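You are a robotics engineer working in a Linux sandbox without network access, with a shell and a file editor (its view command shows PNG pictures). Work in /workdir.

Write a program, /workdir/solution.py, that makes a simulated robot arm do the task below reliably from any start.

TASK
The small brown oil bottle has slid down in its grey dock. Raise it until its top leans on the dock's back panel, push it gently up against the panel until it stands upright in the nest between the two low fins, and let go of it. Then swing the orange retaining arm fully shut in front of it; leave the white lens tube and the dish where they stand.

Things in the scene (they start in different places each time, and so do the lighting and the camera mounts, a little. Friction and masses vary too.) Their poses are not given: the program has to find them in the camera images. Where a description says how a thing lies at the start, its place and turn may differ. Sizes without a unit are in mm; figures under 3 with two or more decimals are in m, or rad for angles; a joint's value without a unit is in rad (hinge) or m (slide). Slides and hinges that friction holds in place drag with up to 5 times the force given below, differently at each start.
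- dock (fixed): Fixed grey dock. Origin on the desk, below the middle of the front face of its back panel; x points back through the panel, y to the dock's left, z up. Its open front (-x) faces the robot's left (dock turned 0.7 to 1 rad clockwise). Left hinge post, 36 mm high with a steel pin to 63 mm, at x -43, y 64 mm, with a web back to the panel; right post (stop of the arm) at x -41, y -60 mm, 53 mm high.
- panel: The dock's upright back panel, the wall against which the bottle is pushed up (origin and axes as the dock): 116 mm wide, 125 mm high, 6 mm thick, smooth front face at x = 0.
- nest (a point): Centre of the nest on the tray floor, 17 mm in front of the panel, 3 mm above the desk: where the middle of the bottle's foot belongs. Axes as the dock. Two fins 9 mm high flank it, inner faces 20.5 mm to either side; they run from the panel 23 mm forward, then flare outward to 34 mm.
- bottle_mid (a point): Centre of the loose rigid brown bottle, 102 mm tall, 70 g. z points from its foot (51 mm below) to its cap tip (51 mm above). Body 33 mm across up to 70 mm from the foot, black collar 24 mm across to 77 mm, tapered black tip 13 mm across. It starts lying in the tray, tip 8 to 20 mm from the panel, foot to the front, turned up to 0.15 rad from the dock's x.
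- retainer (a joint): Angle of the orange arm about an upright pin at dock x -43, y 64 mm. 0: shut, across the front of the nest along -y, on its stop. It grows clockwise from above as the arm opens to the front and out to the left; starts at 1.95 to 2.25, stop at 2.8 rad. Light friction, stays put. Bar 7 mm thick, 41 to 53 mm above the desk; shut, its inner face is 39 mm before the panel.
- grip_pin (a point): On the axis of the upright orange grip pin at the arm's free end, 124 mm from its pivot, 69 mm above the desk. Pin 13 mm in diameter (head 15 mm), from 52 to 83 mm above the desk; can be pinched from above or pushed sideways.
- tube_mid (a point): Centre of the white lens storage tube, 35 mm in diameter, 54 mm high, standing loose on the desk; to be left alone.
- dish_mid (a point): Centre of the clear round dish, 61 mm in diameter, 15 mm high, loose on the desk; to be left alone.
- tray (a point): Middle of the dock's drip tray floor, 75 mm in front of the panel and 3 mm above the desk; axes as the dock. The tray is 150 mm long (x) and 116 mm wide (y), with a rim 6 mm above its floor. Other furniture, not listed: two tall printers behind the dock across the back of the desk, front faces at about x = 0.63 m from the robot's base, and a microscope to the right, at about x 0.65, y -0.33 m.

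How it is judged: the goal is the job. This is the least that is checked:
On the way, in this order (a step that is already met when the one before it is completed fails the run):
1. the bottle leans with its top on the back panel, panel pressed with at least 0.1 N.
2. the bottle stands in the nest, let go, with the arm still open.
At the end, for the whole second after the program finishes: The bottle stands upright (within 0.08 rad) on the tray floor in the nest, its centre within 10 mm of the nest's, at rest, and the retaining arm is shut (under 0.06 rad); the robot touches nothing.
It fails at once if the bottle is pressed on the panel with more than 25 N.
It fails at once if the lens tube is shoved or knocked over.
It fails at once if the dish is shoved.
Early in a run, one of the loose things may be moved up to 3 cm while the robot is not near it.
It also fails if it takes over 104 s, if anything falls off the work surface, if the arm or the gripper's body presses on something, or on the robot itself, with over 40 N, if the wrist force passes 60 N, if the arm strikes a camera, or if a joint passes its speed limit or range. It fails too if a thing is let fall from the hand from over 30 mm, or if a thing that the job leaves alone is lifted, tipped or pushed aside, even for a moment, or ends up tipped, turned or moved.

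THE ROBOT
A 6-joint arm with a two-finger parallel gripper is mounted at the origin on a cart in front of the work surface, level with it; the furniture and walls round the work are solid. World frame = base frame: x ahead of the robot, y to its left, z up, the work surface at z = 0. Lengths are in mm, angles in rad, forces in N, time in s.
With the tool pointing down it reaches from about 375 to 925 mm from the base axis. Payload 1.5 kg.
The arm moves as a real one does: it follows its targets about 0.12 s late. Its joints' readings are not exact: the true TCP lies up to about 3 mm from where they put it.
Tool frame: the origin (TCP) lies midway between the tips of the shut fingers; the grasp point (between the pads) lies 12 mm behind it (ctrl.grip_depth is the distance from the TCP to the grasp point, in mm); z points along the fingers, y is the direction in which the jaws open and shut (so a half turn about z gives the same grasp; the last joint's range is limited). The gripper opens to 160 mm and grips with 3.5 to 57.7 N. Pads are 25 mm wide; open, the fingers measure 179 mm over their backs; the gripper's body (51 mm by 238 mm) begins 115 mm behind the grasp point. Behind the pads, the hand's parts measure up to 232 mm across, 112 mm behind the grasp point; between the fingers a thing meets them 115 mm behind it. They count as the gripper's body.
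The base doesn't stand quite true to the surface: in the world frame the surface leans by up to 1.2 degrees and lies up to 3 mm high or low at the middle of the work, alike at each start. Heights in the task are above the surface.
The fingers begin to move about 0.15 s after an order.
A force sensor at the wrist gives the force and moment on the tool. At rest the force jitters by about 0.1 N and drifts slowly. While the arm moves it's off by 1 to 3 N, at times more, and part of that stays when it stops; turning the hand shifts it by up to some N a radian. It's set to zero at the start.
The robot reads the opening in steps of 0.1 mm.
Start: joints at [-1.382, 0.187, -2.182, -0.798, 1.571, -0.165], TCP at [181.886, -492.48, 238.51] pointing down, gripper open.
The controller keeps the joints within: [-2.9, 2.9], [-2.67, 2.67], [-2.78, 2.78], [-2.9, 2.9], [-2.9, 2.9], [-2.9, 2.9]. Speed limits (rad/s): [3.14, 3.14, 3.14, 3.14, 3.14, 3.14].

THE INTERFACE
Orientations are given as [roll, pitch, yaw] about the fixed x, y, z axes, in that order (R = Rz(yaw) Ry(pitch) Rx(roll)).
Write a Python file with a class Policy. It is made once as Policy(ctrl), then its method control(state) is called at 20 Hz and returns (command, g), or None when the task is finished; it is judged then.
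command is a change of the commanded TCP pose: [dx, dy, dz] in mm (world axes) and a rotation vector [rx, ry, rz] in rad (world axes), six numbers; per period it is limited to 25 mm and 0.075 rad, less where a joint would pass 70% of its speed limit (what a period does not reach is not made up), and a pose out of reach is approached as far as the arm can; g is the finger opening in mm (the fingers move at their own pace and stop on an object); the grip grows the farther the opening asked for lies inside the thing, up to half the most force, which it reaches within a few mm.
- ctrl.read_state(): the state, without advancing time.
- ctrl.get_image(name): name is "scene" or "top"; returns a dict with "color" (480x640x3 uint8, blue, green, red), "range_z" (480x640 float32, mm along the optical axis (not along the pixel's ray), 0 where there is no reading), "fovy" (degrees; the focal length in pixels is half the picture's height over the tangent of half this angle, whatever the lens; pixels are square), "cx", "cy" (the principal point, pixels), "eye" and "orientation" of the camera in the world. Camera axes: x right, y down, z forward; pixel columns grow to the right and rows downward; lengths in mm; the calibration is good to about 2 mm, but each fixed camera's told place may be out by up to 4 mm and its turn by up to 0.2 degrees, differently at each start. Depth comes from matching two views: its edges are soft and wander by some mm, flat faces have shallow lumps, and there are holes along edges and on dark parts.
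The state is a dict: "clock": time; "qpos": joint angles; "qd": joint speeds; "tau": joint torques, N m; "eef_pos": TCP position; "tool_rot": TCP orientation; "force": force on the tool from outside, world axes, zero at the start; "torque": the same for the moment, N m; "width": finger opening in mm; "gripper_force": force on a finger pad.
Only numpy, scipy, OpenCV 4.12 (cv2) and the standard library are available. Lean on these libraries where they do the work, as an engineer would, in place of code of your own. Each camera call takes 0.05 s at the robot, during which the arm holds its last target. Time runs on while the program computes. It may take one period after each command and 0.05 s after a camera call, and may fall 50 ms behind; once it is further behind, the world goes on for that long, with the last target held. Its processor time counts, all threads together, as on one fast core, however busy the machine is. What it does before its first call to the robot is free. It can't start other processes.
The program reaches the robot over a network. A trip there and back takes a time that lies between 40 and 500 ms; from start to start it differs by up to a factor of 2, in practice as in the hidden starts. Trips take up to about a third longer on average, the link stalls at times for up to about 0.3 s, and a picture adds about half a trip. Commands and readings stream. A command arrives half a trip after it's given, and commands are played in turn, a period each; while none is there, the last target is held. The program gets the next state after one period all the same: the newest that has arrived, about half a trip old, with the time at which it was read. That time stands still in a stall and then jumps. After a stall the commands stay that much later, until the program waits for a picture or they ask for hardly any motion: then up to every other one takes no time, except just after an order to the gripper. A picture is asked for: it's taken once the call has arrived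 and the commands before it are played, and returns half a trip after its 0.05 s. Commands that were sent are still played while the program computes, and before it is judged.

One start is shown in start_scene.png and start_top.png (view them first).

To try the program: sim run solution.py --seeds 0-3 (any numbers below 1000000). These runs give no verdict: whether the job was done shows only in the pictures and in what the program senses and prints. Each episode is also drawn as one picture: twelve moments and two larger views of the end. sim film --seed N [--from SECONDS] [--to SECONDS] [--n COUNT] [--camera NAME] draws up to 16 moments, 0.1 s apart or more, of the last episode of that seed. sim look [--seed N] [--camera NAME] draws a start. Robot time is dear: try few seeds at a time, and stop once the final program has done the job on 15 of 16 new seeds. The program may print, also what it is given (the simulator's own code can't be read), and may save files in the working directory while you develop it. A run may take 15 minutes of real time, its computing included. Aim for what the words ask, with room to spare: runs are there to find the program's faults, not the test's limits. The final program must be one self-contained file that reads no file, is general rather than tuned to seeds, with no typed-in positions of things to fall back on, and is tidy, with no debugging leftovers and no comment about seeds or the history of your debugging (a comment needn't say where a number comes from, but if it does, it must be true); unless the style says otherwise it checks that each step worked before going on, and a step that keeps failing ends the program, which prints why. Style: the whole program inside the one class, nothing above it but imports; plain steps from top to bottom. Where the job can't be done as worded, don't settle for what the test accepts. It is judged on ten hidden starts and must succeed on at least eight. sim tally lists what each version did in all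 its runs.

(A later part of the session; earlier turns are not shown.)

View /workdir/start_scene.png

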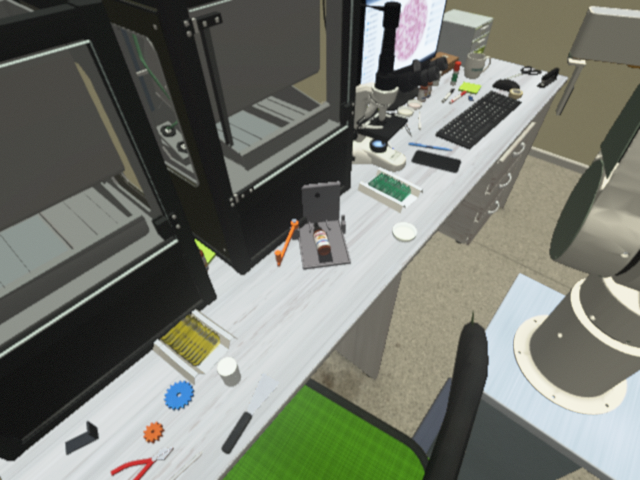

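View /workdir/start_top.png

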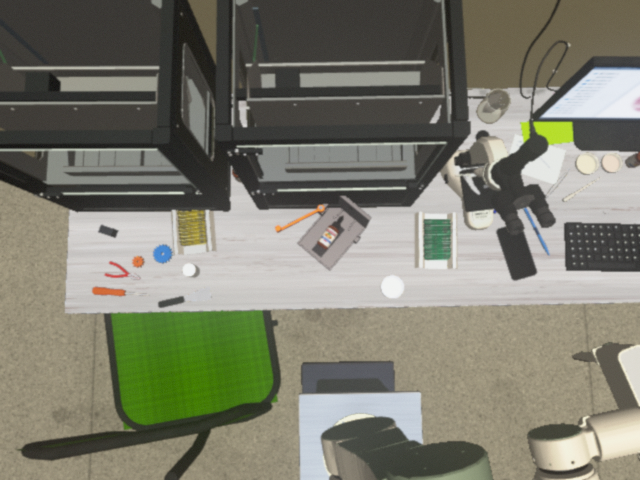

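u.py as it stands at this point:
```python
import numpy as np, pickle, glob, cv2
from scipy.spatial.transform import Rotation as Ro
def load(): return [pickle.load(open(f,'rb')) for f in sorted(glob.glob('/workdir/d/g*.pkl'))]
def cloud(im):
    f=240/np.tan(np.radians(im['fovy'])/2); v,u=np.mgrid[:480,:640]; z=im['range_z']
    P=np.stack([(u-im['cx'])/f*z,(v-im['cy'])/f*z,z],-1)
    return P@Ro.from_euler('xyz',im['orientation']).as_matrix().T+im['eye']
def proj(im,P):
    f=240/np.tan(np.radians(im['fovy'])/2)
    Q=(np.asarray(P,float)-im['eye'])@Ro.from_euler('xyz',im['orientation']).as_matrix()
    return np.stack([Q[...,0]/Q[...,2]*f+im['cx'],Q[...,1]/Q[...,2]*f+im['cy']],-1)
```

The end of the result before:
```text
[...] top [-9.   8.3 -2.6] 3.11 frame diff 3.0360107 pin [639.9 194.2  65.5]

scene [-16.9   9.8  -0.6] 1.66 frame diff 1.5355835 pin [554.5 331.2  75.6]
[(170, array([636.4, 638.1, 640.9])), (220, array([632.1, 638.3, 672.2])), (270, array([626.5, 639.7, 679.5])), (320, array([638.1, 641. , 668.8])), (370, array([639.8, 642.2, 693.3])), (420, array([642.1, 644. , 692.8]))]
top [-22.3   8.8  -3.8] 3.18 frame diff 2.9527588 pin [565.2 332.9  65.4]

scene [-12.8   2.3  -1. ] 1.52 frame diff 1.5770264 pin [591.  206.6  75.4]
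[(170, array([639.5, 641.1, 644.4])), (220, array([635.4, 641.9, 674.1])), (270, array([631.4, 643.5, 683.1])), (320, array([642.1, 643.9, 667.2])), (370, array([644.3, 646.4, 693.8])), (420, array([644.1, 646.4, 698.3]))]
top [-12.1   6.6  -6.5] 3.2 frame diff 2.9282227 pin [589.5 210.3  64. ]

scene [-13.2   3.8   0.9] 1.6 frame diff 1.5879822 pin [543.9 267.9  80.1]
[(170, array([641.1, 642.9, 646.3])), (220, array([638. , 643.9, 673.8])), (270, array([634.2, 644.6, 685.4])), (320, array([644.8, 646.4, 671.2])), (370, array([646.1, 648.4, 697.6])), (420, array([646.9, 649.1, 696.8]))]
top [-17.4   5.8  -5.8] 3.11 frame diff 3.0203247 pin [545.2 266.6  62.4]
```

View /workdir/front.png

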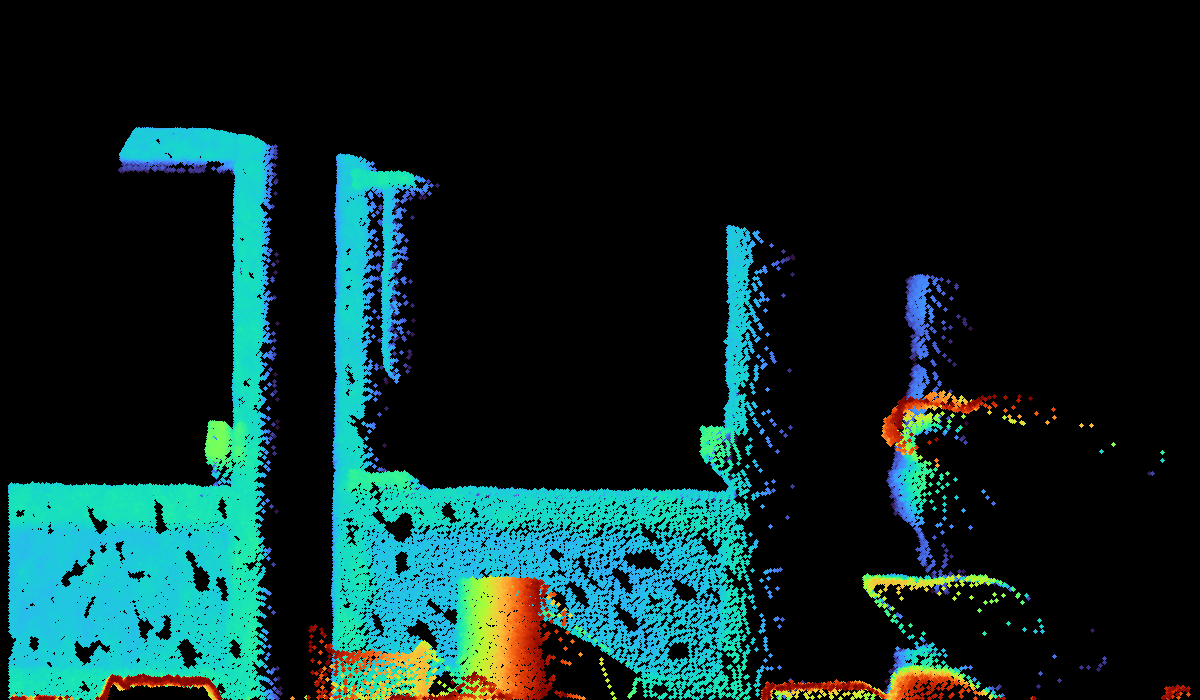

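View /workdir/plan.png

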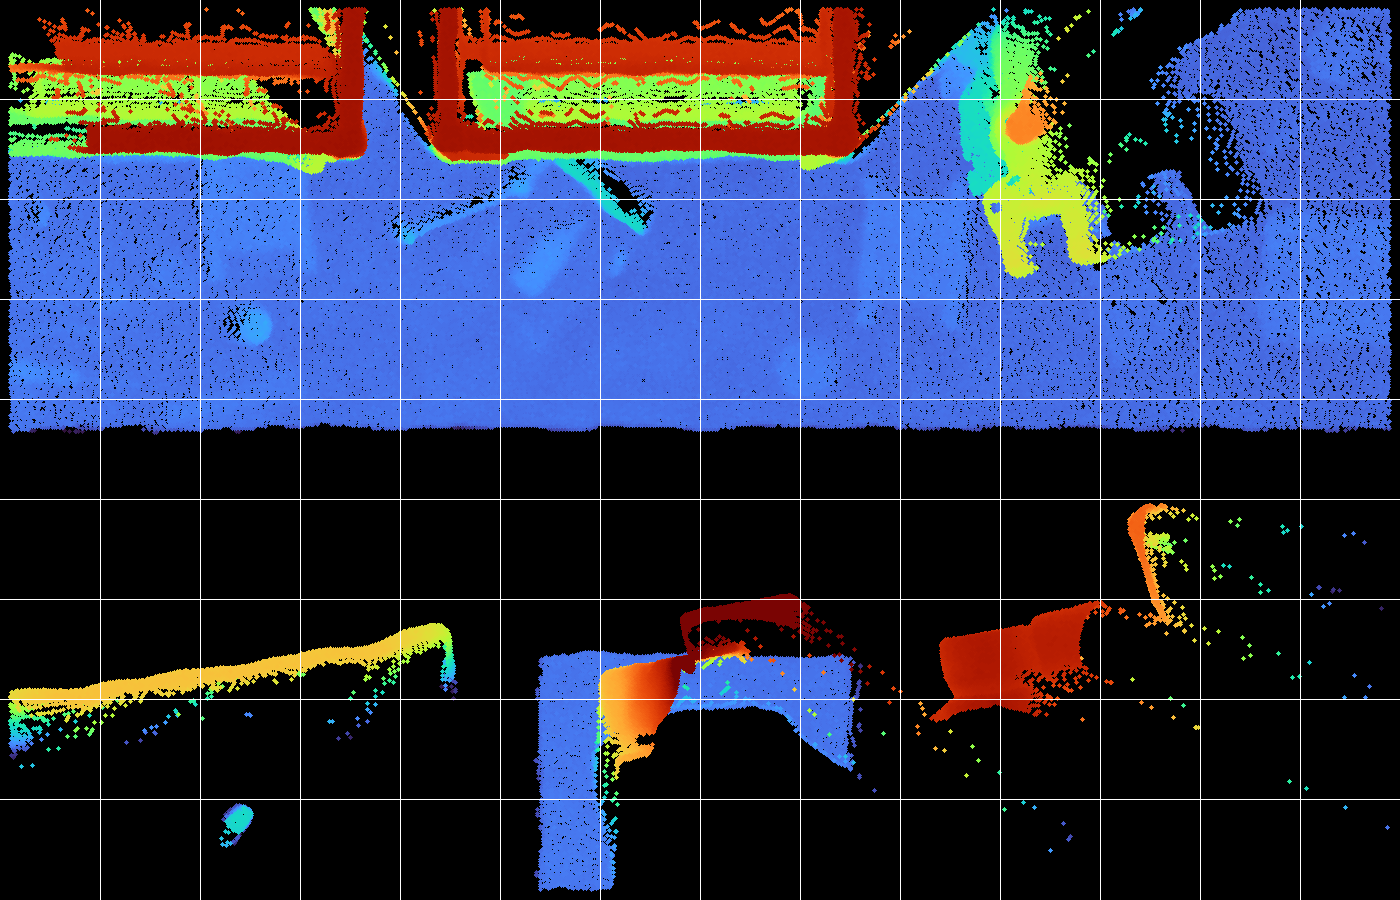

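```bash
cd /workdir; cat > fit.py <<'E'
from u import *
from scipy.ndimage import map_coordinates
from scipy.optimize import least_squares
np.set_printoptions(precision=2,suppress=True,linewidth=160)
def plane(im):
    P=cloud(im); m=(im['range_z']>0)&(P[...,0]>400)&(P[...,0]<610)&(abs(P[...,1]-80)<330)&(abs(P[...,2])<20)
    Q=P[m]; A=np.c_[Q[:,:2],np.ones(len(Q))]; w=np.ones(len(Q),bool)
    for i in range(5):
        c=np.linalg.lstsq(A[w],Q[w,2],rcond=None)[0]; r=Q[:,2]-A@c; w=abs(r)<2*r[w].std()+.5
    return c
def frame(p,c):
    n=np.array([-c[0],-c[1],1]); n/=np.linalg.norm(n)
    y=np.cross(n,[np.cos(p[2]),np.sin(p[2]),0]); y/=np.linalg.norm(y)
    return np.array([p[0],p[1],c@[p[0],p[1],1]]),np.c_[np.cross(y,n),y,n]
def samp(im,P):
    uv=proj(im,P).astype('f4'); return cv2.remap(im['color'],uv[...,0],uv[...,1],cv2.INTER_CUBIC)
def rect(im,F,z,xr=(-175,35),yr=(-90,90),s=.5):
    X,Y=np.meshgrid(np.arange(xr[1],xr[0],-s),np.arange(yr[1],yr[0],-s),indexing='ij')
    return samp(im,np.stack([X,Y,X*0+z],-1)@F[1].T+F[0])
def hub(im,c):
    X,Y=np.meshgrid(np.arange(400,680.),np.arange(-150,420.),indexing='ij')
    P=np.stack([X,Y,c[0]*X+c[1]*Y+c[2]+52],-1)
    h=cv2.cvtColor(samp(im,P),cv2.COLOR_BGR2HSV)
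    o=(h[...,0]>6)&(h[...,0]<22)&(h[...,1]>130)&(h[...,2]>150)
    n,l,st,_=cv2.connectedComponentsWithStats(o.astype('u1'))
    k=1+np.argmax(st[1:,2]); Q=P[l==k]; 
    return Q[Q[:,1]<Q[:,1].min()+20].mean(0)
E_=[((-150,58,9),(-60,58,9)),((-150,-58,9),(-60,-58,9)),((-150,-55,9),(-150,55,9)),((3,-55,125),(3,55,125))]
if __name__=='__main__':
  D=load(); rows=[]; out=[]
  for d in D:
    ims={}
    for n in d:
      if n!='st':
        im=dict(d[n][0]); im['color']=np.mean([i['color'] for i in d[n]],0).astype('u1'); ims[n]=im
    im=ims['top']; c=plane(im); h=hub(im,c)
    g=cv2.cvtColor(im['color'],cv2.COLOR_BGR2GRAY).astype('f4')
    pts=np.vstack([np.linspace(a,b,20) for a,b in E_[:3]]); nr=np.repeat([[0,1,0],[0,-1,0],[-1,0,0]],20,0)
    def score(p):
        o,R=frame(p,c); a=proj(im,(pts+2*nr)@R.T+o); b=proj(im,(pts-2*nr)@R.T+o)
        return (map_coordinates(g,a.T[::-1],order=1)-map_coordinates(g,b.T[::-1],order=1)).mean()
    C=[(*(h[:2]-Ro.from_euler('z',a).apply([-43,64,0])[:2]),a) for a in np.arange(-1.1,-.6,.01)]
    p=max(C,key=score)
    from scipy.optimize import minimize
    r=minimize(lambda q:-score(p+q*[1,1,.01]),np.zeros(3),method='Nelder-Mead',options=dict(initial_simplex=np.vstack([np.zeros(3),np.eye(3)*2])))
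    print(h,np.array(p),r.x,r.fun); p=p+r.x*[1,1,.01]; out.append(p)
    rows.append(np.vstack([rect(im,frame(p,c),6),rect(ims['scene'],frame(p,plane(ims['scene'])),6)]))
    for k in (0,420):
      for y in(-58,0,58): cv2.line(rows[-1],(180-2*y,k),(180-2*y,k+30),(0,0,255),1);cv2.line(rows[-1],(180-2*y,k+385),(180-2*y,k+420),(0,0,255),1)
      for x in(0,-150): cv2.line(rows[-1],(0,k+70-2*x),(50,k+70-2*x),(0,0,255),1)
  cv2.imwrite('r.png',np.hstack(rows[:6])); print(np.array(out))
E
python3 fit.py
```

View /workdir/r.png

```text
[608.25 179.42  44.12] [597.61 103.05  -0.73] [2.29 0.74 1.18] -49.25495147705078
[591.62  79.68  52.77] [572.67   4.94  -0.84] [ 3.38 -0.81  0.98] -34.69911193847656
[632.68  76.29  48.46] [604.92   4.36  -0.96] [-3.28 -0.28 -2.55] -47.560306549072266
[552.34 206.02  48.66] [520.31 135.88  -1.02] [4.06 0.63 2.71] -56.346866607666016
[575.36  89.35  44.86] [545.45  18.28  -0.99] [ 2.16 -0.97  0.64] -33.71406173706055
[582.79 152.97  45.57] [571.39  76.72  -0.74] [1.3  0.22 0.27] -22.57693099975586
[[599.9  103.79  -0.72]
 [576.05   4.13  -0.83]
 [601.64   4.08  -0.99]
 [524.37 136.52  -0.99]
 [547.61  17.32  -0.98]
 [572.69  76.94  -0.74]]
```

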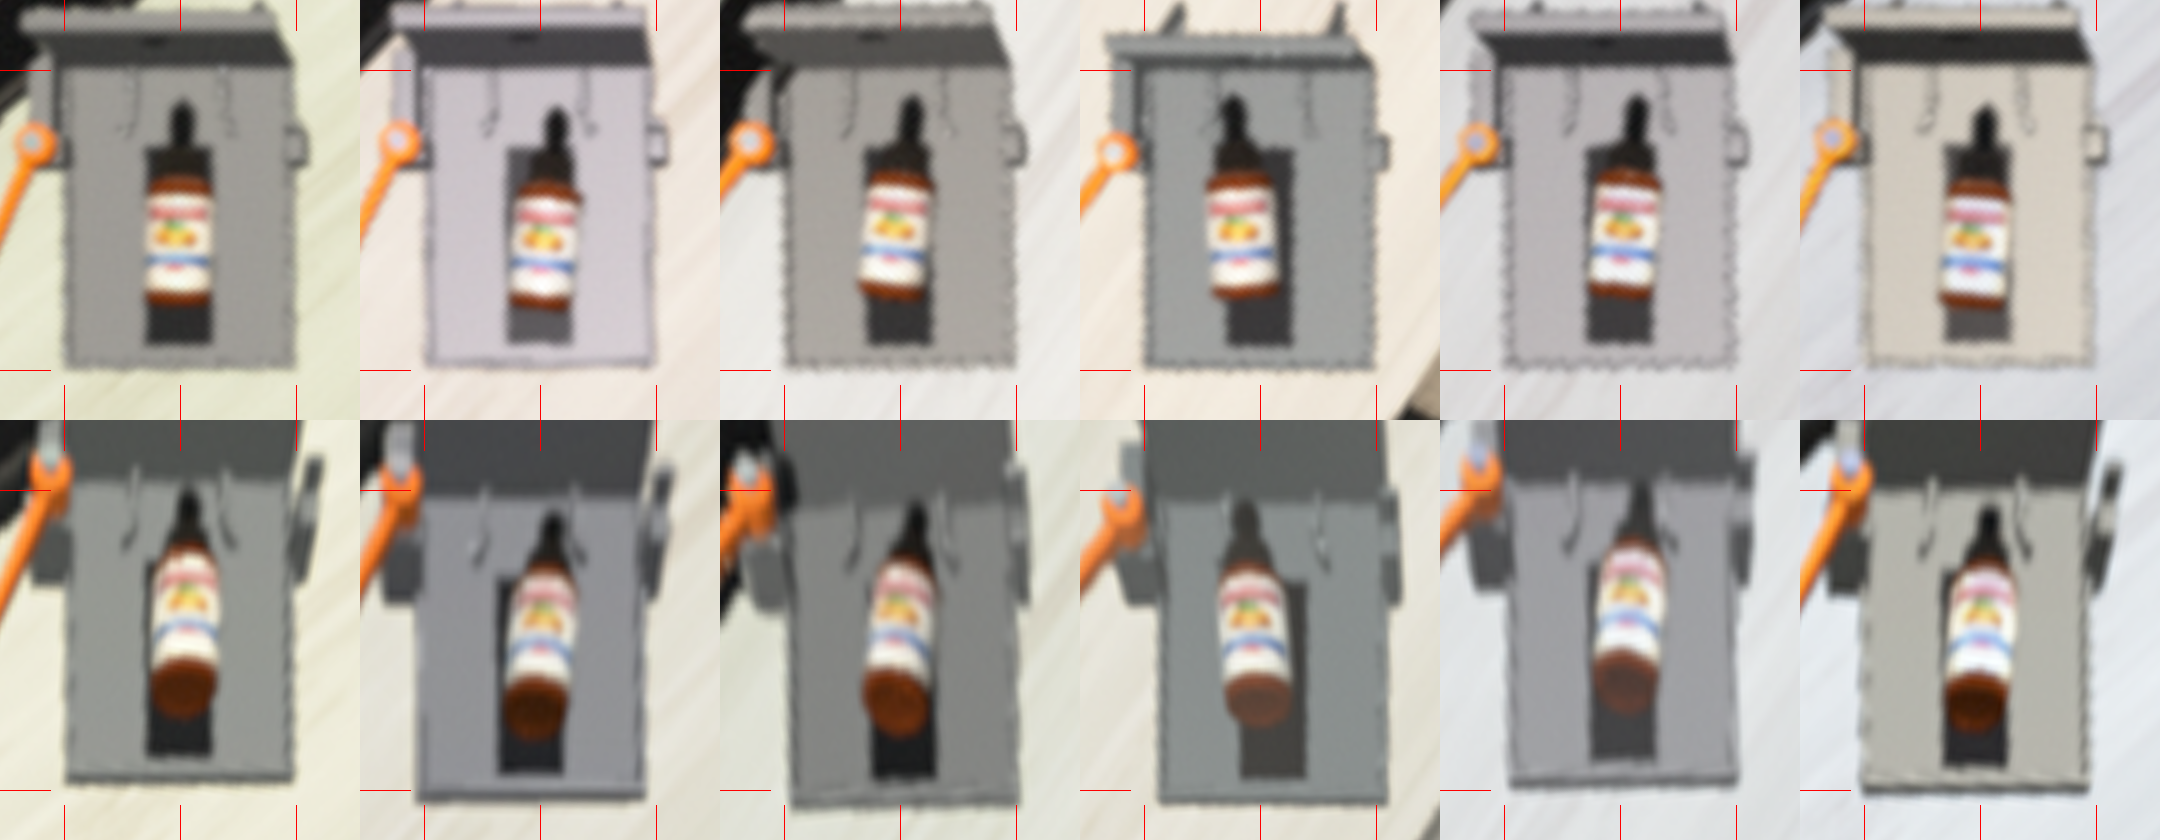

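```bash
cd /workdir; cat > exp1.py <<'E'
import numpy as np, pickle, sys
sys.path.insert(0,'/workdir')
from scipy.spatial.transform import Rotation as Ro
class Policy:
    def __init__(s, ctrl):
        s.c=ctrl; s.log=[]; s.ims=[]; s.g=160; s.gen=s.run()
    def control(s, st):
        s.st=st; r=next(s.gen,None)
        s.log.append((st,s.p.copy(),s.R.as_rotvec(),s.g))
        if r is None: pickle.dump((s.log,s.ims),open('/workdir/e1.pkl','wb'))
        return r
    def step(s,p,R):
        c=np.r_[p-s.p,(R*s.R.inv()).as_rotvec()]; s.p=np.array(p,float); s.R=R; yield c,s.g
    def move(s,p,R,T):
        p0,R0=s.p,s.R; w=(R*R0.inv()).as_rotvec(); n=int(T*20)
        for i in range(1,n+1):
            a=.5-.5*np.cos(np.pi*i/n); yield from s.step(p0+a*(np.array(p)-p0),Ro.from_rotvec(a*w)*R0)
    def wait(s,T):
        yield from s.move(s.p,s.R,T)
    def look(s): s.ims.append((s.c.get_image('scene'),s.c.get_image('top'),s.c.read_state()))
    def run(s):
        s.p=s.st['eef_pos'].copy(); s.R=Ro.from_euler('xyz',s.st['tool_rot'])
        dn=lambda y:Ro.from_euler('xyz',[np.pi,0,y])
        s.g=44
        yield from s.move([400,-200,240],dn(-.6),1.6)
        yield from s.move([440,260,120],dn(-.85),2.2); yield from s.wait(.8); s.look()
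        s.g=0
        yield from s.move([440,260,12],dn(-.85),1.2); yield from s.wait(1); s.look()
        f0=s.st['force'].copy()
        while (s.st['force']-f0)[2]<3 and s.p[2]>-12: yield from s.step(s.p-[0,0,.15],s.R)
        yield from s.wait(1)
        yield from s.move(s.p+[0,0,5],s.R,1); yield from s.wait(.7)
        s.g=44
        yield from s.move([450,260,100],dn(.72),1.8); yield from s.wait(.7); s.look()
        yield from s.move([480,150,200],Ro.from_rotvec(-.87*np.array([np.sin(.9),np.cos(.9),0]))*dn(-.9),2.5); yield from s.wait(.8); s.look()
E
sim run exp1.py --seeds 1; cat > a1.py <<'E'
from u import *
np.set_printoptions(precision=2,suppress=True,linewidth=200)
log,ims=pickle.load(open('e1.pkl','rb'))
for i,(st,p,r,g) in enumerate(log):
    if i%5==0 or 190<i<260 and i%2==0: print(i,round(st['clock'],2),p,st['eef_pos']-p,(Ro.from_euler('xyz',st['tool_rot'])*Ro.from_rotvec(r).inv()).as_rotvec()*1000,st['force'],g,round(st['width'],1),round(st['gripper_force'],1),st['qpos'])
T=[]
for a,b,st in ims:
    u,v=proj(a,st['eef_pos']+[0,0,70]).astype(int); c=cv2.getRectSubPix(a['color'],(240,240),(float(u),float(v)))
    T.append(np.vstack([cv2.resize(c,(480,480),interpolation=cv2.INTER_CUBIC),cv2.resize(b['color'][100:,130:510],(480,480))]))
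cv2.imwrite('r.png',np.hstack(T))
E
python3 a1.py; ls pics
```

View /workdir/r.png

```text
seed 1: ran (23.64 s, 0.05 s of it while the program computed)
  peaks (forces smoothed over 0.04 s; joint_speed as a share of its limit): {'wrist_N': 16.79, 'joint_speed': 0.44}
seed 1 drawn, picture: /workdir/pics/film_7_1.png
1 run
0 0.0 [ 182.04 -490.16  237.26] [-0.53 -0.7  -0.01] [ 0.01  0.01 -1.49] [0. 0. 0.] 44 160.0 0.0 [-1.38  0.19 -2.18 -0.79  1.57 -0.17]
5 0.18 [ 199.93 -466.35  237.49] [-18.42 -24.5   -0.14] [  0.31   0.29 -51.99] [-0.06  0.02 -0.18] 44 160.0 0.0 [-1.38  0.19 -2.18 -0.79  1.57 -0.17]
10 0.42 [ 239.26 -413.99  237.98] [-46.63 -63.38   0.4 ] [  -2.64   -0.6  -132.37] [0.3  0.34 0.25] 44 128.0 0.0 [-1.36  0.17 -2.21 -0.8   1.57 -0.17]
15 0.69 [ 290.76 -345.43  238.63] [-63.07 -85.84   0.65] [  -3.57   -1.13 -179.45] [-0.31 -0.1  -0.86] 44 74.0 0.0 [-1.26  0.11 -2.28 -0.82  1.57 -0.18]
20 0.94 [ 342.25 -276.88  239.27] [-65.32 -88.97   1.11] [  -4.01   -2.59 -185.49] [-0.25  0.7  -0.1 ] 44 44.4 0.0 [-1.11  0.04 -2.36 -0.83  1.57 -0.16]
25 1.17 [ 381.59 -224.51  239.77] [-57.16 -77.95   1.48] [  -4.08   -4.18 -161.82] [-0.47  0.25 -0.93] 44 44.0 0.0 [-0.95 -0.   -2.39 -0.83  1.57 -0.13]
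30 1.44 [ 399.47 -200.7   239.99] [-27.02 -35.94   1.59] [ -3.26  -5.23 -73.65] [ 1.95  1.76 -0.76] 44 44.0 0.0 [-0.76 -0.01 -2.4  -0.83  1.57 -0.09]
35 1.68 [ 400.81 -190.68  237.57] [ -4.45 -13.93   4.35] [-3.41 -6.07 -2.08] [ 0.74  1.56 -0.02] 44 44.0 0.0 [-0.67  0.   -2.39 -0.83  1.57 -0.06]
40 1.94 [ 403.99 -154.12  228.03] [ -2.66 -43.96  13.25] [-6.41 -6.53 20.51] [ 1.02 -0.12  0.71] 44 44.0 0.0 [-0.65  0.01 -2.39 -0.83  1.57 -0.05]
45 2.18 [409.19 -94.35 212.44] [ -6.11 -75.18  20.08] [-4.09 -3.74 37.59] [ 0.69  0.29 -0.14] 44 44.0 0.0 [-0.6   0.01 -2.42 -0.87  1.57  0.02]
50 2.43 [415.75 -18.89 192.75] [ -7.46 -97.6   26.92] [-5.37 -5.8  50.  ] [-0.18 -0.68  0.09] 44 44.0 0.0 [-0.48  0.02 -2.48 -0.93  1.57  0.17]
55 2.68 [422.85  62.73 171.46] [  -7.98 -107.81   29.77] [-5.2  -6.13 56.09] [ 0.38 -0.48  0.7 ] 44 44.0 0.0 [-0.31  0.06 -2.53 -1.03  1.57  0.37]
60 2.93 [429.58 140.23 151.25] [  -7.53 -104.54   28.82] [-4.57 -5.51 55.37] [0.23 0.41 1.23] 44 44.0 0.0 [-0.12  0.15 -2.55 -1.13  1.57  0.61]
65 3.17 [435.11 203.82 134.66] [ -7.33 -90.8   24.31] [-4.31 -2.37 49.11] [ 0.61  0.21 -0.  ] 44 44.0 0.0 [ 0.06  0.26 -2.52 -1.21  1.57  0.84]
70 3.43 [438.74 245.5  123.78] [ -4.98 -61.02  16.09] [-4.59 -1.26 34.01] [0.78 0.58 0.41] 44 44.0 0.0 [ 0.22  0.37 -2.45 -1.25  1.57  1.03]
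75 3.68 [440. 260. 120.] [ -2.23 -26.25   6.7 ] [-4.87 -0.79 15.8 ] [ 0.18  0.99 -1.01] 44 44.0 0.0 [ 0.32  0.44 -2.39 -1.26  1.57  1.15]
80 3.94 [440. 260. 120.] [ 0.26 -2.96  1.3 ] [-4.63 -3.12  2.49] [ 0.37  0.93 -0.45] 44 44.0 0.0 [ 0.36  0.47 -2.35 -1.26  1.57  1.21]
85 4.17 [440. 260. 120.] [ 0.24 -2.03  1.06] [-5.35 -2.84 -0.48] [ 0.15  0.34 -0.16] 44 44.0 0.0 [ 0.36  0.48 -2.35 -1.25  1.56  1.21]
90 4.42 [440. 260. 120.] [ 0.46 -1.96  1.16] [-5.26 -3.1  -0.56] [ 0.15  0.23 -0.09] 44 44.0 0.0 [ 0.36  0.48 -2.35 -1.25  1.56  1.21]
95 5.22 [440.   260.   112.77] [ 0.36 -1.66  8.43] [-5.24 -3.16  0.05] [0.04 0.37 0.03] 0 44.0 0.0 [ 0.36  0.48 -2.35 -1.25  1.56  1.21]
100 5.47 [440.   260.    86.66] [ 2.07 -0.97 32.34] [-3.5  -7.62  0.09] [0.45 0.41 1.05] 0 26.8 0.0 [ 0.36  0.49 -2.35 -1.27  1.56  1.21]
105 5.72 [440.   260.    52.02] [ 1.02 -1.37 43.34] [-4.82 -4.1   0.09] [-0.12  0.36 -0.19] 0 0.5 0.0 [ 0.36  0.56 -2.36 -1.35  1.56  1.21]
110 5.93 [440.   260.    23.16] [ 0.96 -1.41 42.69] [-5.27 -2.92  0.06] [ 0.38  0.37 -0.08] 0 0.5 0.0 [ 0.36  0.66 -2.36 -1.45  1.56  1.21]
115 6.21 [440. 260.  12.] [-0.41 -1.94 17.42] [-6.51  0.55  0.03] [0.17 0.62 0.09] 0 0.5 0.0 [ 0.36  0.78 -2.36 -1.56  1.56  1.21]
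120 6.46 [440. 260.  12.] [-0.27 -1.88  1.24] [-6.16 -0.36  0.03] [ 0.21  0.44 -0.6 ] 0 0.5 0.0 [ 0.36  0.83 -2.35 -1.61  1.56  1.21]
125 6.72 [440. 260.  12.] [ 0.57 -1.53  1.31] [-4.95 -3.53  0.09] [0.2  0.23 0.04] 0 0.5 0.0 [ 0.36  0.84 -2.35 -1.62  1.56  1.21]
130 6.97 [440. 260.  12.] [ 0.64 -1.5   1.39] [-4.85 -3.69  0.07] [0.59 0.44 0.24] 0 0.5 0.0 [ 0.36  0.83 -2.35 -1.62  1.56  1.21]
135 7.2 [440. 260.  12.] [ 0.66 -1.47  1.42] [-4.81 -3.77  0.09] [0.46 0.33 0.12] 0 0.5 0.0 [ 0.36  0.83 -2.35 -1.62  1.56  1.21]
140 7.99 [440.   260.    11.25] [ 0.42 -1.57  2.08] [-4.97 -3.36  0.08] [0.66 0.4  0.31] 0 0.5 0.0 [ 0.36  0.83 -2.35 -1.62  1.56  1.21]
145 8.23 [440.  260.   10.5] [ 0.68 -1.46  2.9 ] [-4.58 -4.36  0.09] [0.51 0.68 0.12] 0 0.5 0.0 [ 0.36  0.84 -2.35 -1.62  1.56  1.21]
150 8.49 [440.   260.     9.75] [ 0.1  -1.69  2.25] [-5.15 -2.86  0.08] [0.44 0.45 0.06] 0 0.5 0.0 [ 0.36  0.84 -2.35 -1.62  1.56  1.21]
155 8.74 [440. 260.   9.] [ 0.02 -1.72  2.12] [-5.24 -2.63  0.09] [0.26 0.32 0.14] 0 0.5 0.0 [ 0.36  0.84 -2.35 -1.62  1.56  1.21]
160 8.98 [440.   260.     8.25] [ 0.28 -1.62  2.23] [-5.08 -3.06  0.15] [0.07 0.55 0.1 ] 0 0.5 0.0 [ 0.36  0.84 -2.35 -1.62  1.56  1.21]
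165 9.25 [440.  260.    7.5] [ 0.34 -1.6   2.19] [-5.04 -3.16  0.15] [0.48 0.47 0.24] 0 0.5 0.0 [ 0.36  0.85 -2.35 -1.63  1.56  1.21]
170 9.49 [440.   260.     6.75] [ 0.36 -1.6   2.22] [-5.03 -3.18  0.15] [0.26 0.49 0.06] 0 0.5 0.0 [ 0.36  0.85 -2.35 -1.63  1.56  1.21]
175 9.74 [440. 260.   6.] [ 0.36 -1.59  2.23] [-5.03 -3.19  0.15] [0.39 0.43 0.66] 0 0.5 0.0 [ 0.36  0.85 -2.35 -1.63  1.56  1.21]
180 10.0 [440.   260.     5.25] [ 0.36 -1.59  2.2 ] [-5.03 -3.19  0.15] [0.17 0.39 0.03] 0 0.5 0.0 [ 0.36  0.85 -2.35 -1.63  1.56  1.21]
185 10.22 [440.  260.    4.5] [ 0.36 -1.59  2.28] [-5.03 -3.19  0.15] [0.37 0.24 0.12] 0 0.5 0.0 [ 0.36  0.86 -2.35 -1.63  1.56  1.21]
190 10.5 [440.   260.     3.75] [ 0.36 -1.59  2.2 ] [-5.03 -3.19  0.15] [0.45 0.4  0.3 ] 0 0.5 0.0 [ 0.36  0.86 -2.35 -1.64  1.56  1.21]
192 10.59 [440.   260.     3.45] [ 0.36 -1.59  2.23] [-5.03 -3.19  0.16] [0.41 0.43 0.1 ] 0 0.5 0.0 [ 0.36  0.86 -2.35 -1.64  1.56  1.21]
194 10.69 [440.   260.     3.15] [ 0.36 -1.59  2.22] [-5.03 -3.18  0.15] [0.44 0.3  0.08] 0 0.5 0.0 [ 0.36  0.86 -2.35 -1.64  1.56  1.21]
195 10.74 [440. 260.   3.] [ 0.36 -1.59  2.23] [-5.03 -3.19  0.15] [0.65 0.34 0.19] 0 0.5 0.0 [ 0.36  0.86 -2.35 -1.64  1.56  1.21]
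196 10.79 [440.   260.     2.85] [ 0.36 -1.59  2.23] [-5.03 -3.2   0.15] [0.51 0.32 0.29] 0 0.5 0.0 [ 0.36  0.86 -2.35 -1.64  1.56  1.21]
198 10.9 [440.   260.     2.55] [ 0.36 -1.59  2.2 ] [-5.03 -3.19  0.15] [0.66 0.39 0.31] 0 0.5 0.0 [ 0.36  0.86 -2.35 -1.64  1.56  1.21]
200 10.99 [440.   260.     2.25] [ 0.36 -1.59  2.23] [-5.03 -3.19  0.15] [0.71 0.33 0.05] 0 0.5 0.0 [ 0.36  0.86 -2.35 -1.64  1.56  1.21]
202 11.09 [440.   260.     1.95] [ 0.36 -1.59  2.23] [-5.03 -3.19  0.14] [0.47 0.32 0.07] 0 0.5 0.0 [ 0.36  0.87 -2.35 -1.64  1.56  1.21]
204 11.17 [440.   260.     1.65] [ 0.36 -1.59  2.3 ] [-5.03 -3.2   0.15] [0.71 0.22 0.11] 0 0.5 0.0 [ 0.36  0.87 -2.35 -1.64  1.56  1.21]
205 11.25 [440.  260.    1.5] [ 0.36 -1.59  2.2 ] [-5.03 -3.19  0.15] [0.48 0.33 0.12] 0 0.5 0.0 [ 0.36  0.87 -2.35 -1.64  1.56  1.21]
206 11.3 [440.   260.     1.35] [ 0.36 -1.59  2.2 ] [-5.03 -3.19  0.15] [ 0.38  0.31 -0.07] 0 0.5 0.0 [ 0.36  0.87 -2.35 -1.64  1.56  1.21]
208 11.4 [440.   260.     1.05] [ 0.36 -1.59  2.2 ] [-5.03 -3.19  0.15] [0.57 0.29 0.15] 0 0.5 0.0 [ 0.36  0.87 -2.35 -1.64  1.56  1.21]
210 11.49 [440.   260.     0.75] [ 0.36 -1.59  2.23] [-5.03 -3.19  0.15] [0.53 0.18 0.02] 0 0.5 0.0 [ 0.36  0.87 -2.35 -1.65  1.56  1.21]
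212 11.6 [440.   260.     0.45] [ 0.36 -1.59  2.2 ] [-5.03 -3.2   0.15] [0.44 0.4  0.14] 0 0.5 0.0 [ 0.36  0.87 -2.35 -1.65  1.56  1.21]
214 11.68 [440.   260.     0.15] [ 0.36 -1.59  2.25] [-5.03 -3.2   0.15] [ 0.42  0.02 -0.08] 0 0.5 0.0 [ 0.36  0.87 -2.35 -1.65  1.56  1.21]
215 11.73 [440. 260.  -0.] [ 0.36 -1.59  2.25] [-5.03 -3.19  0.16] [ 0.48  0.19 -0.13] 0 0.5 0.0 [ 0.36  0.87 -2.35 -1.65  1.56  1.21]
216 11.78 [440.   260.    -0.15] [ 0.36 -1.59  2.25] [-5.03 -3.19  0.15] [ 0.48  0.18 -0.18] 0 0.5 0.0 [ 0.36  0.87 -2.35 -1.65  1.56  1.21]
218 11.89 [440.   260.    -0.45] [ 0.36 -1.59  2.23] [-5.03 -3.19  0.15] [0.55 0.19 0.04] 0 0.5 0.0 [ 0.36  0.87 -2.34 -1.65  1.56  1.21]
220 12.0 [440.   260.    -0.75] [ 0.36 -1.59  2.2 ] [-5.03 -3.19  0.15] [ 0.59 -0.14 -0.13] 0 0.5 0.0 [ 0.36  0.87 -2.34 -1.65  1.56  1.21]
222 12.09 [440.   260.    -1.05] [ 0.36 -1.59  2.23] [-5.03 -3.2   0.15] [0.56 0.07 0.08] 0 0.5 0.0 [ 0.36  0.88 -2.34 -1.65  1.56  1.21]
224 12.18 [440.   260.    -1.35] [ 0.36 -1.59  2.25] [-5.02 -3.19  0.15] [0.41 0.13 0.03] 0 0.5 0.0 [ 0.36  0.88 -2.34 -1.65  1.56  1.21]
225 12.24 [440.  260.   -1.5] [ 0.36 -1.59  2.23] [-5.03 -3.19  0.15] [0.37 0.2  0.31] 0 0.5 0.0 [ 0.36  0.88 -2.34 -1.65  1.56  1.21]
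226 12.3 [440.   260.    -1.65] [ 0.36 -1.59  2.2 ] [-5.02 -3.19  0.15] [0.38 0.41 0.35] 0 0.5 0.0 [ 0.36  0.88 -2.34 -1.65  1.56  1.21]
228 12.37 [440.   260.    -1.95] [ 0.36 -1.59  2.3 ] [-5.03 -3.19  0.15] [0.28 0.2  0.1 ] 0 0.5 0.0 [ 0.36  0.88 -2.34 -1.65  1.56  1.21]
230 12.48 [440.   260.    -2.25] [ 0.36 -1.59  2.25] [-5.03 -3.19  0.15] [0.15 0.23 0.43] 0 0.5 0.0 [ 0.36  0.88 -2.34 -1.65  1.56  1.21]
232 12.59 [440.   260.    -2.55] [ 0.36 -1.59  2.23] [-5.02 -3.2   0.16] [0.39 0.68 0.43] 0 0.5 0.0 [ 0.36  0.88 -2.34 -1.65  1.56  1.21]
234 12.69 [440.  260.   -2.7] [ 0.39 -1.58  2.24] [-4.94 -3.58  0.3 ] [-1.56 -0.19  4.18] 0 0.5 1.7 [ 0.36  0.88 -2.34 -1.66  1.56  1.21]
235 12.74 [440.  260.   -2.7] [ 0.39 -1.57  2.22] [-4.87 -3.83  0.37] [-2.59 -0.93  6.26] 0 0.5 2.8 [ 0.36  0.88 -2.34 -1.66  1.56  1.21]
236 12.78 [440.  260.   -2.7] [ 0.4  -1.57  2.2 ] [-4.8  -4.04  0.42] [-3.57 -1.14  8.13] 0 0.5 3.8 [ 0.36  0.88 -2.34 -1.66  1.56  1.21]
238 12.9 [440.  260.   -2.7] [ 0.42 -1.57  2.17] [-4.67 -4.67  0.58] [-5.9  -2.24 13.08] 0 0.5 6.3 [ 0.36  0.88 -2.34 -1.66  1.56  1.21]
240 12.97 [440.  260.   -2.7] [ 0.42 -1.57  2.15] [-4.62 -4.95  0.66] [-6.96 -2.96 14.84] 0 0.5 7.2 [ 0.36  0.88 -2.34 -1.66  1.56  1.21]
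242 13.09 [440.  260.   -2.7] [ 0.42 -1.57  2.15] [-4.61 -4.99  0.66] [-7.11 -2.84 14.95] 0 0.5 7.3 [ 0.36  0.88 -2.34 -1.66  1.56  1.21]
244 13.19 [440.  260.   -2.7] [ 0.42 -1.57  2.15] [-4.6  -4.98  0.66] [-7.22 -2.93 14.87] 0 0.5 7.3 [ 0.36  0.88 -2.34 -1.66  1.56  1.21]
245 13.25 [440.  260.   -2.7] [ 0.42 -1.57  2.15] [-4.61 -4.98  0.66] [-7.21 -2.95 15.08] 0 0.5 7.3 [ 0.36  0.88 -2.34 -1.66  1.56  1.21]
246 13.28 [440.  260.   -2.7] [ 0.42 -1.57  2.15] [-4.6  -4.98  0.66] [-7.18 -2.87 15.1 ] 0 0.5 7.3 [ 0.36  0.88 -2.34 -1.66  1.56  1.21]
248 13.38 [440.  260.   -2.7] [ 0.42 -1.56  2.15] [-4.6  -4.99  0.66] [-7.23 -2.72 15.12] 0 0.5 7.3 [ 0.36  0.88 -2.34 -1.66  1.56  1.21]
250 13.48 [440.  260.   -2.7] [ 0.42 -1.57  2.15] [-4.6  -4.98  0.66] [-7.19 -3.04 15.01] 0 0.5 7.3 [ 0.36  0.88 -2.34 -1.66  1.56  1.21]
252 13.6 [440.  260.   -2.7] [ 0.42 -1.57  2.15] [-4.6  -4.98  0.66] [-7.18 -2.89 15.15] 0 0.5 7.3 [ 0.36  0.88 -2.34 -1.66  1.56  1.21]
254 13.68 [440.   260.    -2.67] [ 0.42 -1.57  2.12] [-4.6  -4.98  0.66] [-7.28 -2.98 15.1 ] 0 0.5 7.3 [ 0.36  0.88 -2.34 -1.66  1.56  1.21]
255 13.74 [440.   260.    -2.58] [ 0.42 -1.56  2.03] [-4.6  -4.99  0.66] [-7.08 -3.04 15.14] 0 0.5 7.3 [ 0.36  0.88 -2.34 -1.66  1.56  1.21]
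256 13.78 [440.   260.    -2.43] [ 0.42 -1.56  1.88] [-4.6  -4.99  0.66] [-7.26 -2.88 15.03] 0 0.5 7.3 [ 0.36  0.88 -2.34 -1.66  1.56  1.21]
258 13.88 [440.   260.    -1.97] [ 0.42 -1.56  1.42] [-4.6  -4.99  0.66] [-7.21 -2.96 15.03] 0 0.5 7.3 [ 0.36  0.88 -2.34 -1.66  1.56  1.21]
260 14.0 [440.   260.    -1.33] [ 0.42 -1.56  0.79] [-4.6  -4.98  0.66] [-7.11 -2.87 15.07] 0 0.5 7.3 [ 0.36  0.88 -2.34 -1.66  1.56  1.21]
265 14.25 [440.   260.     0.57] [ 0.41 -1.57 -1.06] [-4.74 -4.27  0.45] [-3.62 -1.27  7.12] 0 0.5 3.3 [ 0.36  0.88 -2.34 -1.66  1.56  1.21]
270 14.49 [440.   260.     2.03] [ 0.83 -1.41 -1.01] [-4.74 -3.93  0.16] [0.2  0.54 0.14] 0 0.5 0.0 [ 0.36  0.88 -2.34 -1.65  1.56  1.21]
275 14.72 [440.  260.    2.3] [ 0.69 -1.47  0.58] [-4.79 -3.84  0.15] [0.33 0.36 0.14] 0 0.5 0.0 [ 0.36  0.87 -2.35 -1.65  1.56  1.21]
280 14.99 [440.  260.    2.3] [ 0.45 -1.56  1.28] [-4.96 -3.39  0.15] [0.35 0.61 0.04] 0 0.5 0.0 [ 0.36  0.87 -2.35 -1.64  1.56  1.21]
285 15.22 [440.  260.    2.3] [ 0.36 -1.59  1.23] [-5.03 -3.19  0.15] [ 0.21  0.54 -0.09] 0 0.5 0.0 [ 0.36  0.87 -2.35 -1.64  1.56  1.21]
290 15.5 [440.17 260.     3.96] [ 0.18 -1.6  -0.44] [ -5.    -3.23 -26.59] [ 0.35  0.31 -0.12] 44 0.5 0.0 [ 0.36  0.87 -2.35 -1.64  1.56  1.21]
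295 15.73 [441.17 260.    13.73] [-0.96 -1.66 -9.93] [  -4.99   -3.13 -175.73] [ 0.2   0.68 -0.37] 44 1.9 0.0 [ 0.36  0.87 -2.35 -1.64  1.56  1.21]
300 15.97 [442.89 260.    30.51] [ -2.33  -1.54 -20.95] [  -4.64   -3.68 -349.18] [ 0.29  0.01 -0.16] 44 41.1 0.0 [ 0.36  0.85 -2.35 -1.63  1.56  1.11]
305 16.25 [445.   260.    51.15] [ -2.95  -1.54 -25.8 ] [  -3.49   -4.95 -429.38] [ 0.23  0.98 -0.72] 44 44.0 0.0 [ 0.36  0.8  -2.35 -1.58  1.57  0.86]
310 16.49 [447.11 260.    71.79] [ -3.22  -1.57 -27.33] [  -1.58   -5.64 -457.53] [ 0.07  0.95 -0.1 ] 44 44.0 0.0 [ 0.36  0.73 -2.36 -1.52  1.57  0.55]
315 16.74 [448.83 260.    88.57] [ -3.96  -2.   -23.36] [  -0.63   -4.15 -390.34] [0.38 1.92 0.07] 44 44.0 0.0 [ 0.36  0.66 -2.36 -1.45  1.57  0.21]
320 16.99 [449.83 260.    98.34] [ -3.08  -2.01 -14.36] [   1.02   -4.12 -249.84] [-0.03  1.41  0.55] 44 44.0 0.0 [ 0.36  0.6  -2.35 -1.38  1.57 -0.09]
325 17.23 [450. 260. 100.] [-2.09 -2.03 -3.89] [  1.81  -3.95 -83.88] [ 0.11  1.76 -0.57] 44 44.0 0.0 [ 0.35  0.56 -2.34 -1.34  1.57 -0.28]
330 17.49 [450. 260. 100.] [-1.12 -1.88  1.15] [ 2.45 -4.13 -2.73] [0.31 1.47 0.13] 44 44.0 0.0 [ 0.35  0.55 -2.34 -1.32  1.57 -0.36]
335 17.74 [450. 260. 100.] [ 0.1  -1.67  1.52] [ 3.15 -5.28  0.2 ] [ 0.04  1.91 -0.13] 44 44.0 0.0 [ 0.35  0.55 -2.34 -1.32  1.57 -0.37]
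340 18.49 [450.27 259.03 100.89] [ 0.05 -0.66  0.33] [ 3.87  3.6  13.47] [-0.17  1.68  0.08] 44 44.0 0.0 [ 0.35  0.55 -2.34 -1.32  1.57 -0.37]
345 18.75 [451.86 253.2  106.18] [-0.7   5.09 -4.24] [ 8.58 49.89 86.69] [0.42 1.52 0.28] 44 44.0 0.0 [ 0.35  0.55 -2.34 -1.33  1.57 -0.36]
350 19.0 [454.73 242.65 115.77] [-2.42 10.62 -9.9 ] [ 12.58 103.32 170.04] [-0.05  1.9  -0.47] 44 44.0 0.0 [ 0.35  0.55 -2.37 -1.4   1.55 -0.3 ]
355 19.26 [458.61 228.42 128.71] [ -3.1   14.74 -13.84] [ 15.33 142.28 231.49] [ 0.68  0.93 -0.31] 44 44.0 0.0 [ 0.36  0.57 -2.43 -1.54  1.5  -0.16]
360 19.52 [463.12 211.89 143.73] [ -3.78  17.85 -16.61] [ 16.69 168.73 273.02] [0.15 1.58 0.08] 44 44.0 0.0 [ 0.38  0.6  -2.49 -1.72  1.42  0.03]
365 19.77 [467.81 194.69 159.37] [ -4.11  19.3  -17.99] [ 16.86 180.24 290.13] [0.56 0.64 0.08] 44 44.0 0.0 [ 0.41  0.65 -2.54 -1.9   1.3   0.26]
370 20.01 [472.23 178.5  174.09] [ -4.16  19.27 -18.17] [ 16.28 178.51 285.31] [-0.32  0.95  0.17] 44 44.0 0.0 [ 0.45  0.7  -2.56 -2.    1.15  0.51]
375 20.26 [475.93 164.91 186.45] [ -3.95  16.4  -15.61] [ 14.22 153.22 244.66] [0.4  1.44 0.57] 44 44.0 0.0 [ 0.49  0.71 -2.55 -2.    0.99  0.78]
380 20.5 [478.57 155.23 195.24] [ -3.15  12.21 -12.76] [ 10.55 118.19 185.65] [0.05 1.32 0.18] 44 44.0 0.0 [ 0.52  0.7  -2.53 -1.92  0.86  1.02]
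385 20.75 [479.88 150.43 199.61] [-1.51  6.1  -6.97] [  5.91  64.42 101.  ] [-0.29  0.93  0.05] 44 44.0 0.0 [ 0.54  0.66 -2.51 -1.8   0.77  1.22]
390 21.01 [480. 150. 200.] [ 0.15  0.02 -1.17] [ 1.24 11.31 17.99] [0.04 1.37 0.46] 44 44.0 0.0 [ 0.54  0.63 -2.49 -1.7   0.72  1.35]
395 21.26 [480. 150. 200.] [ 0.3  -1.72  0.59] [-3.32 -1.72 -0.81] [-0.01  1.01  0.14] 44 44.0 0.0 [ 0.55  0.62 -2.48 -1.68  0.71  1.38]
400 21.52 [480. 150. 200.] [ 0.25 -1.64  0.92] [-4.63 -2.53 -0.73] [-0.27  1.08  0.37] 44 44.0 0.0 [ 0.55  0.62 -2.48 -1.68  0.7   1.38]
film_7_1.png
```

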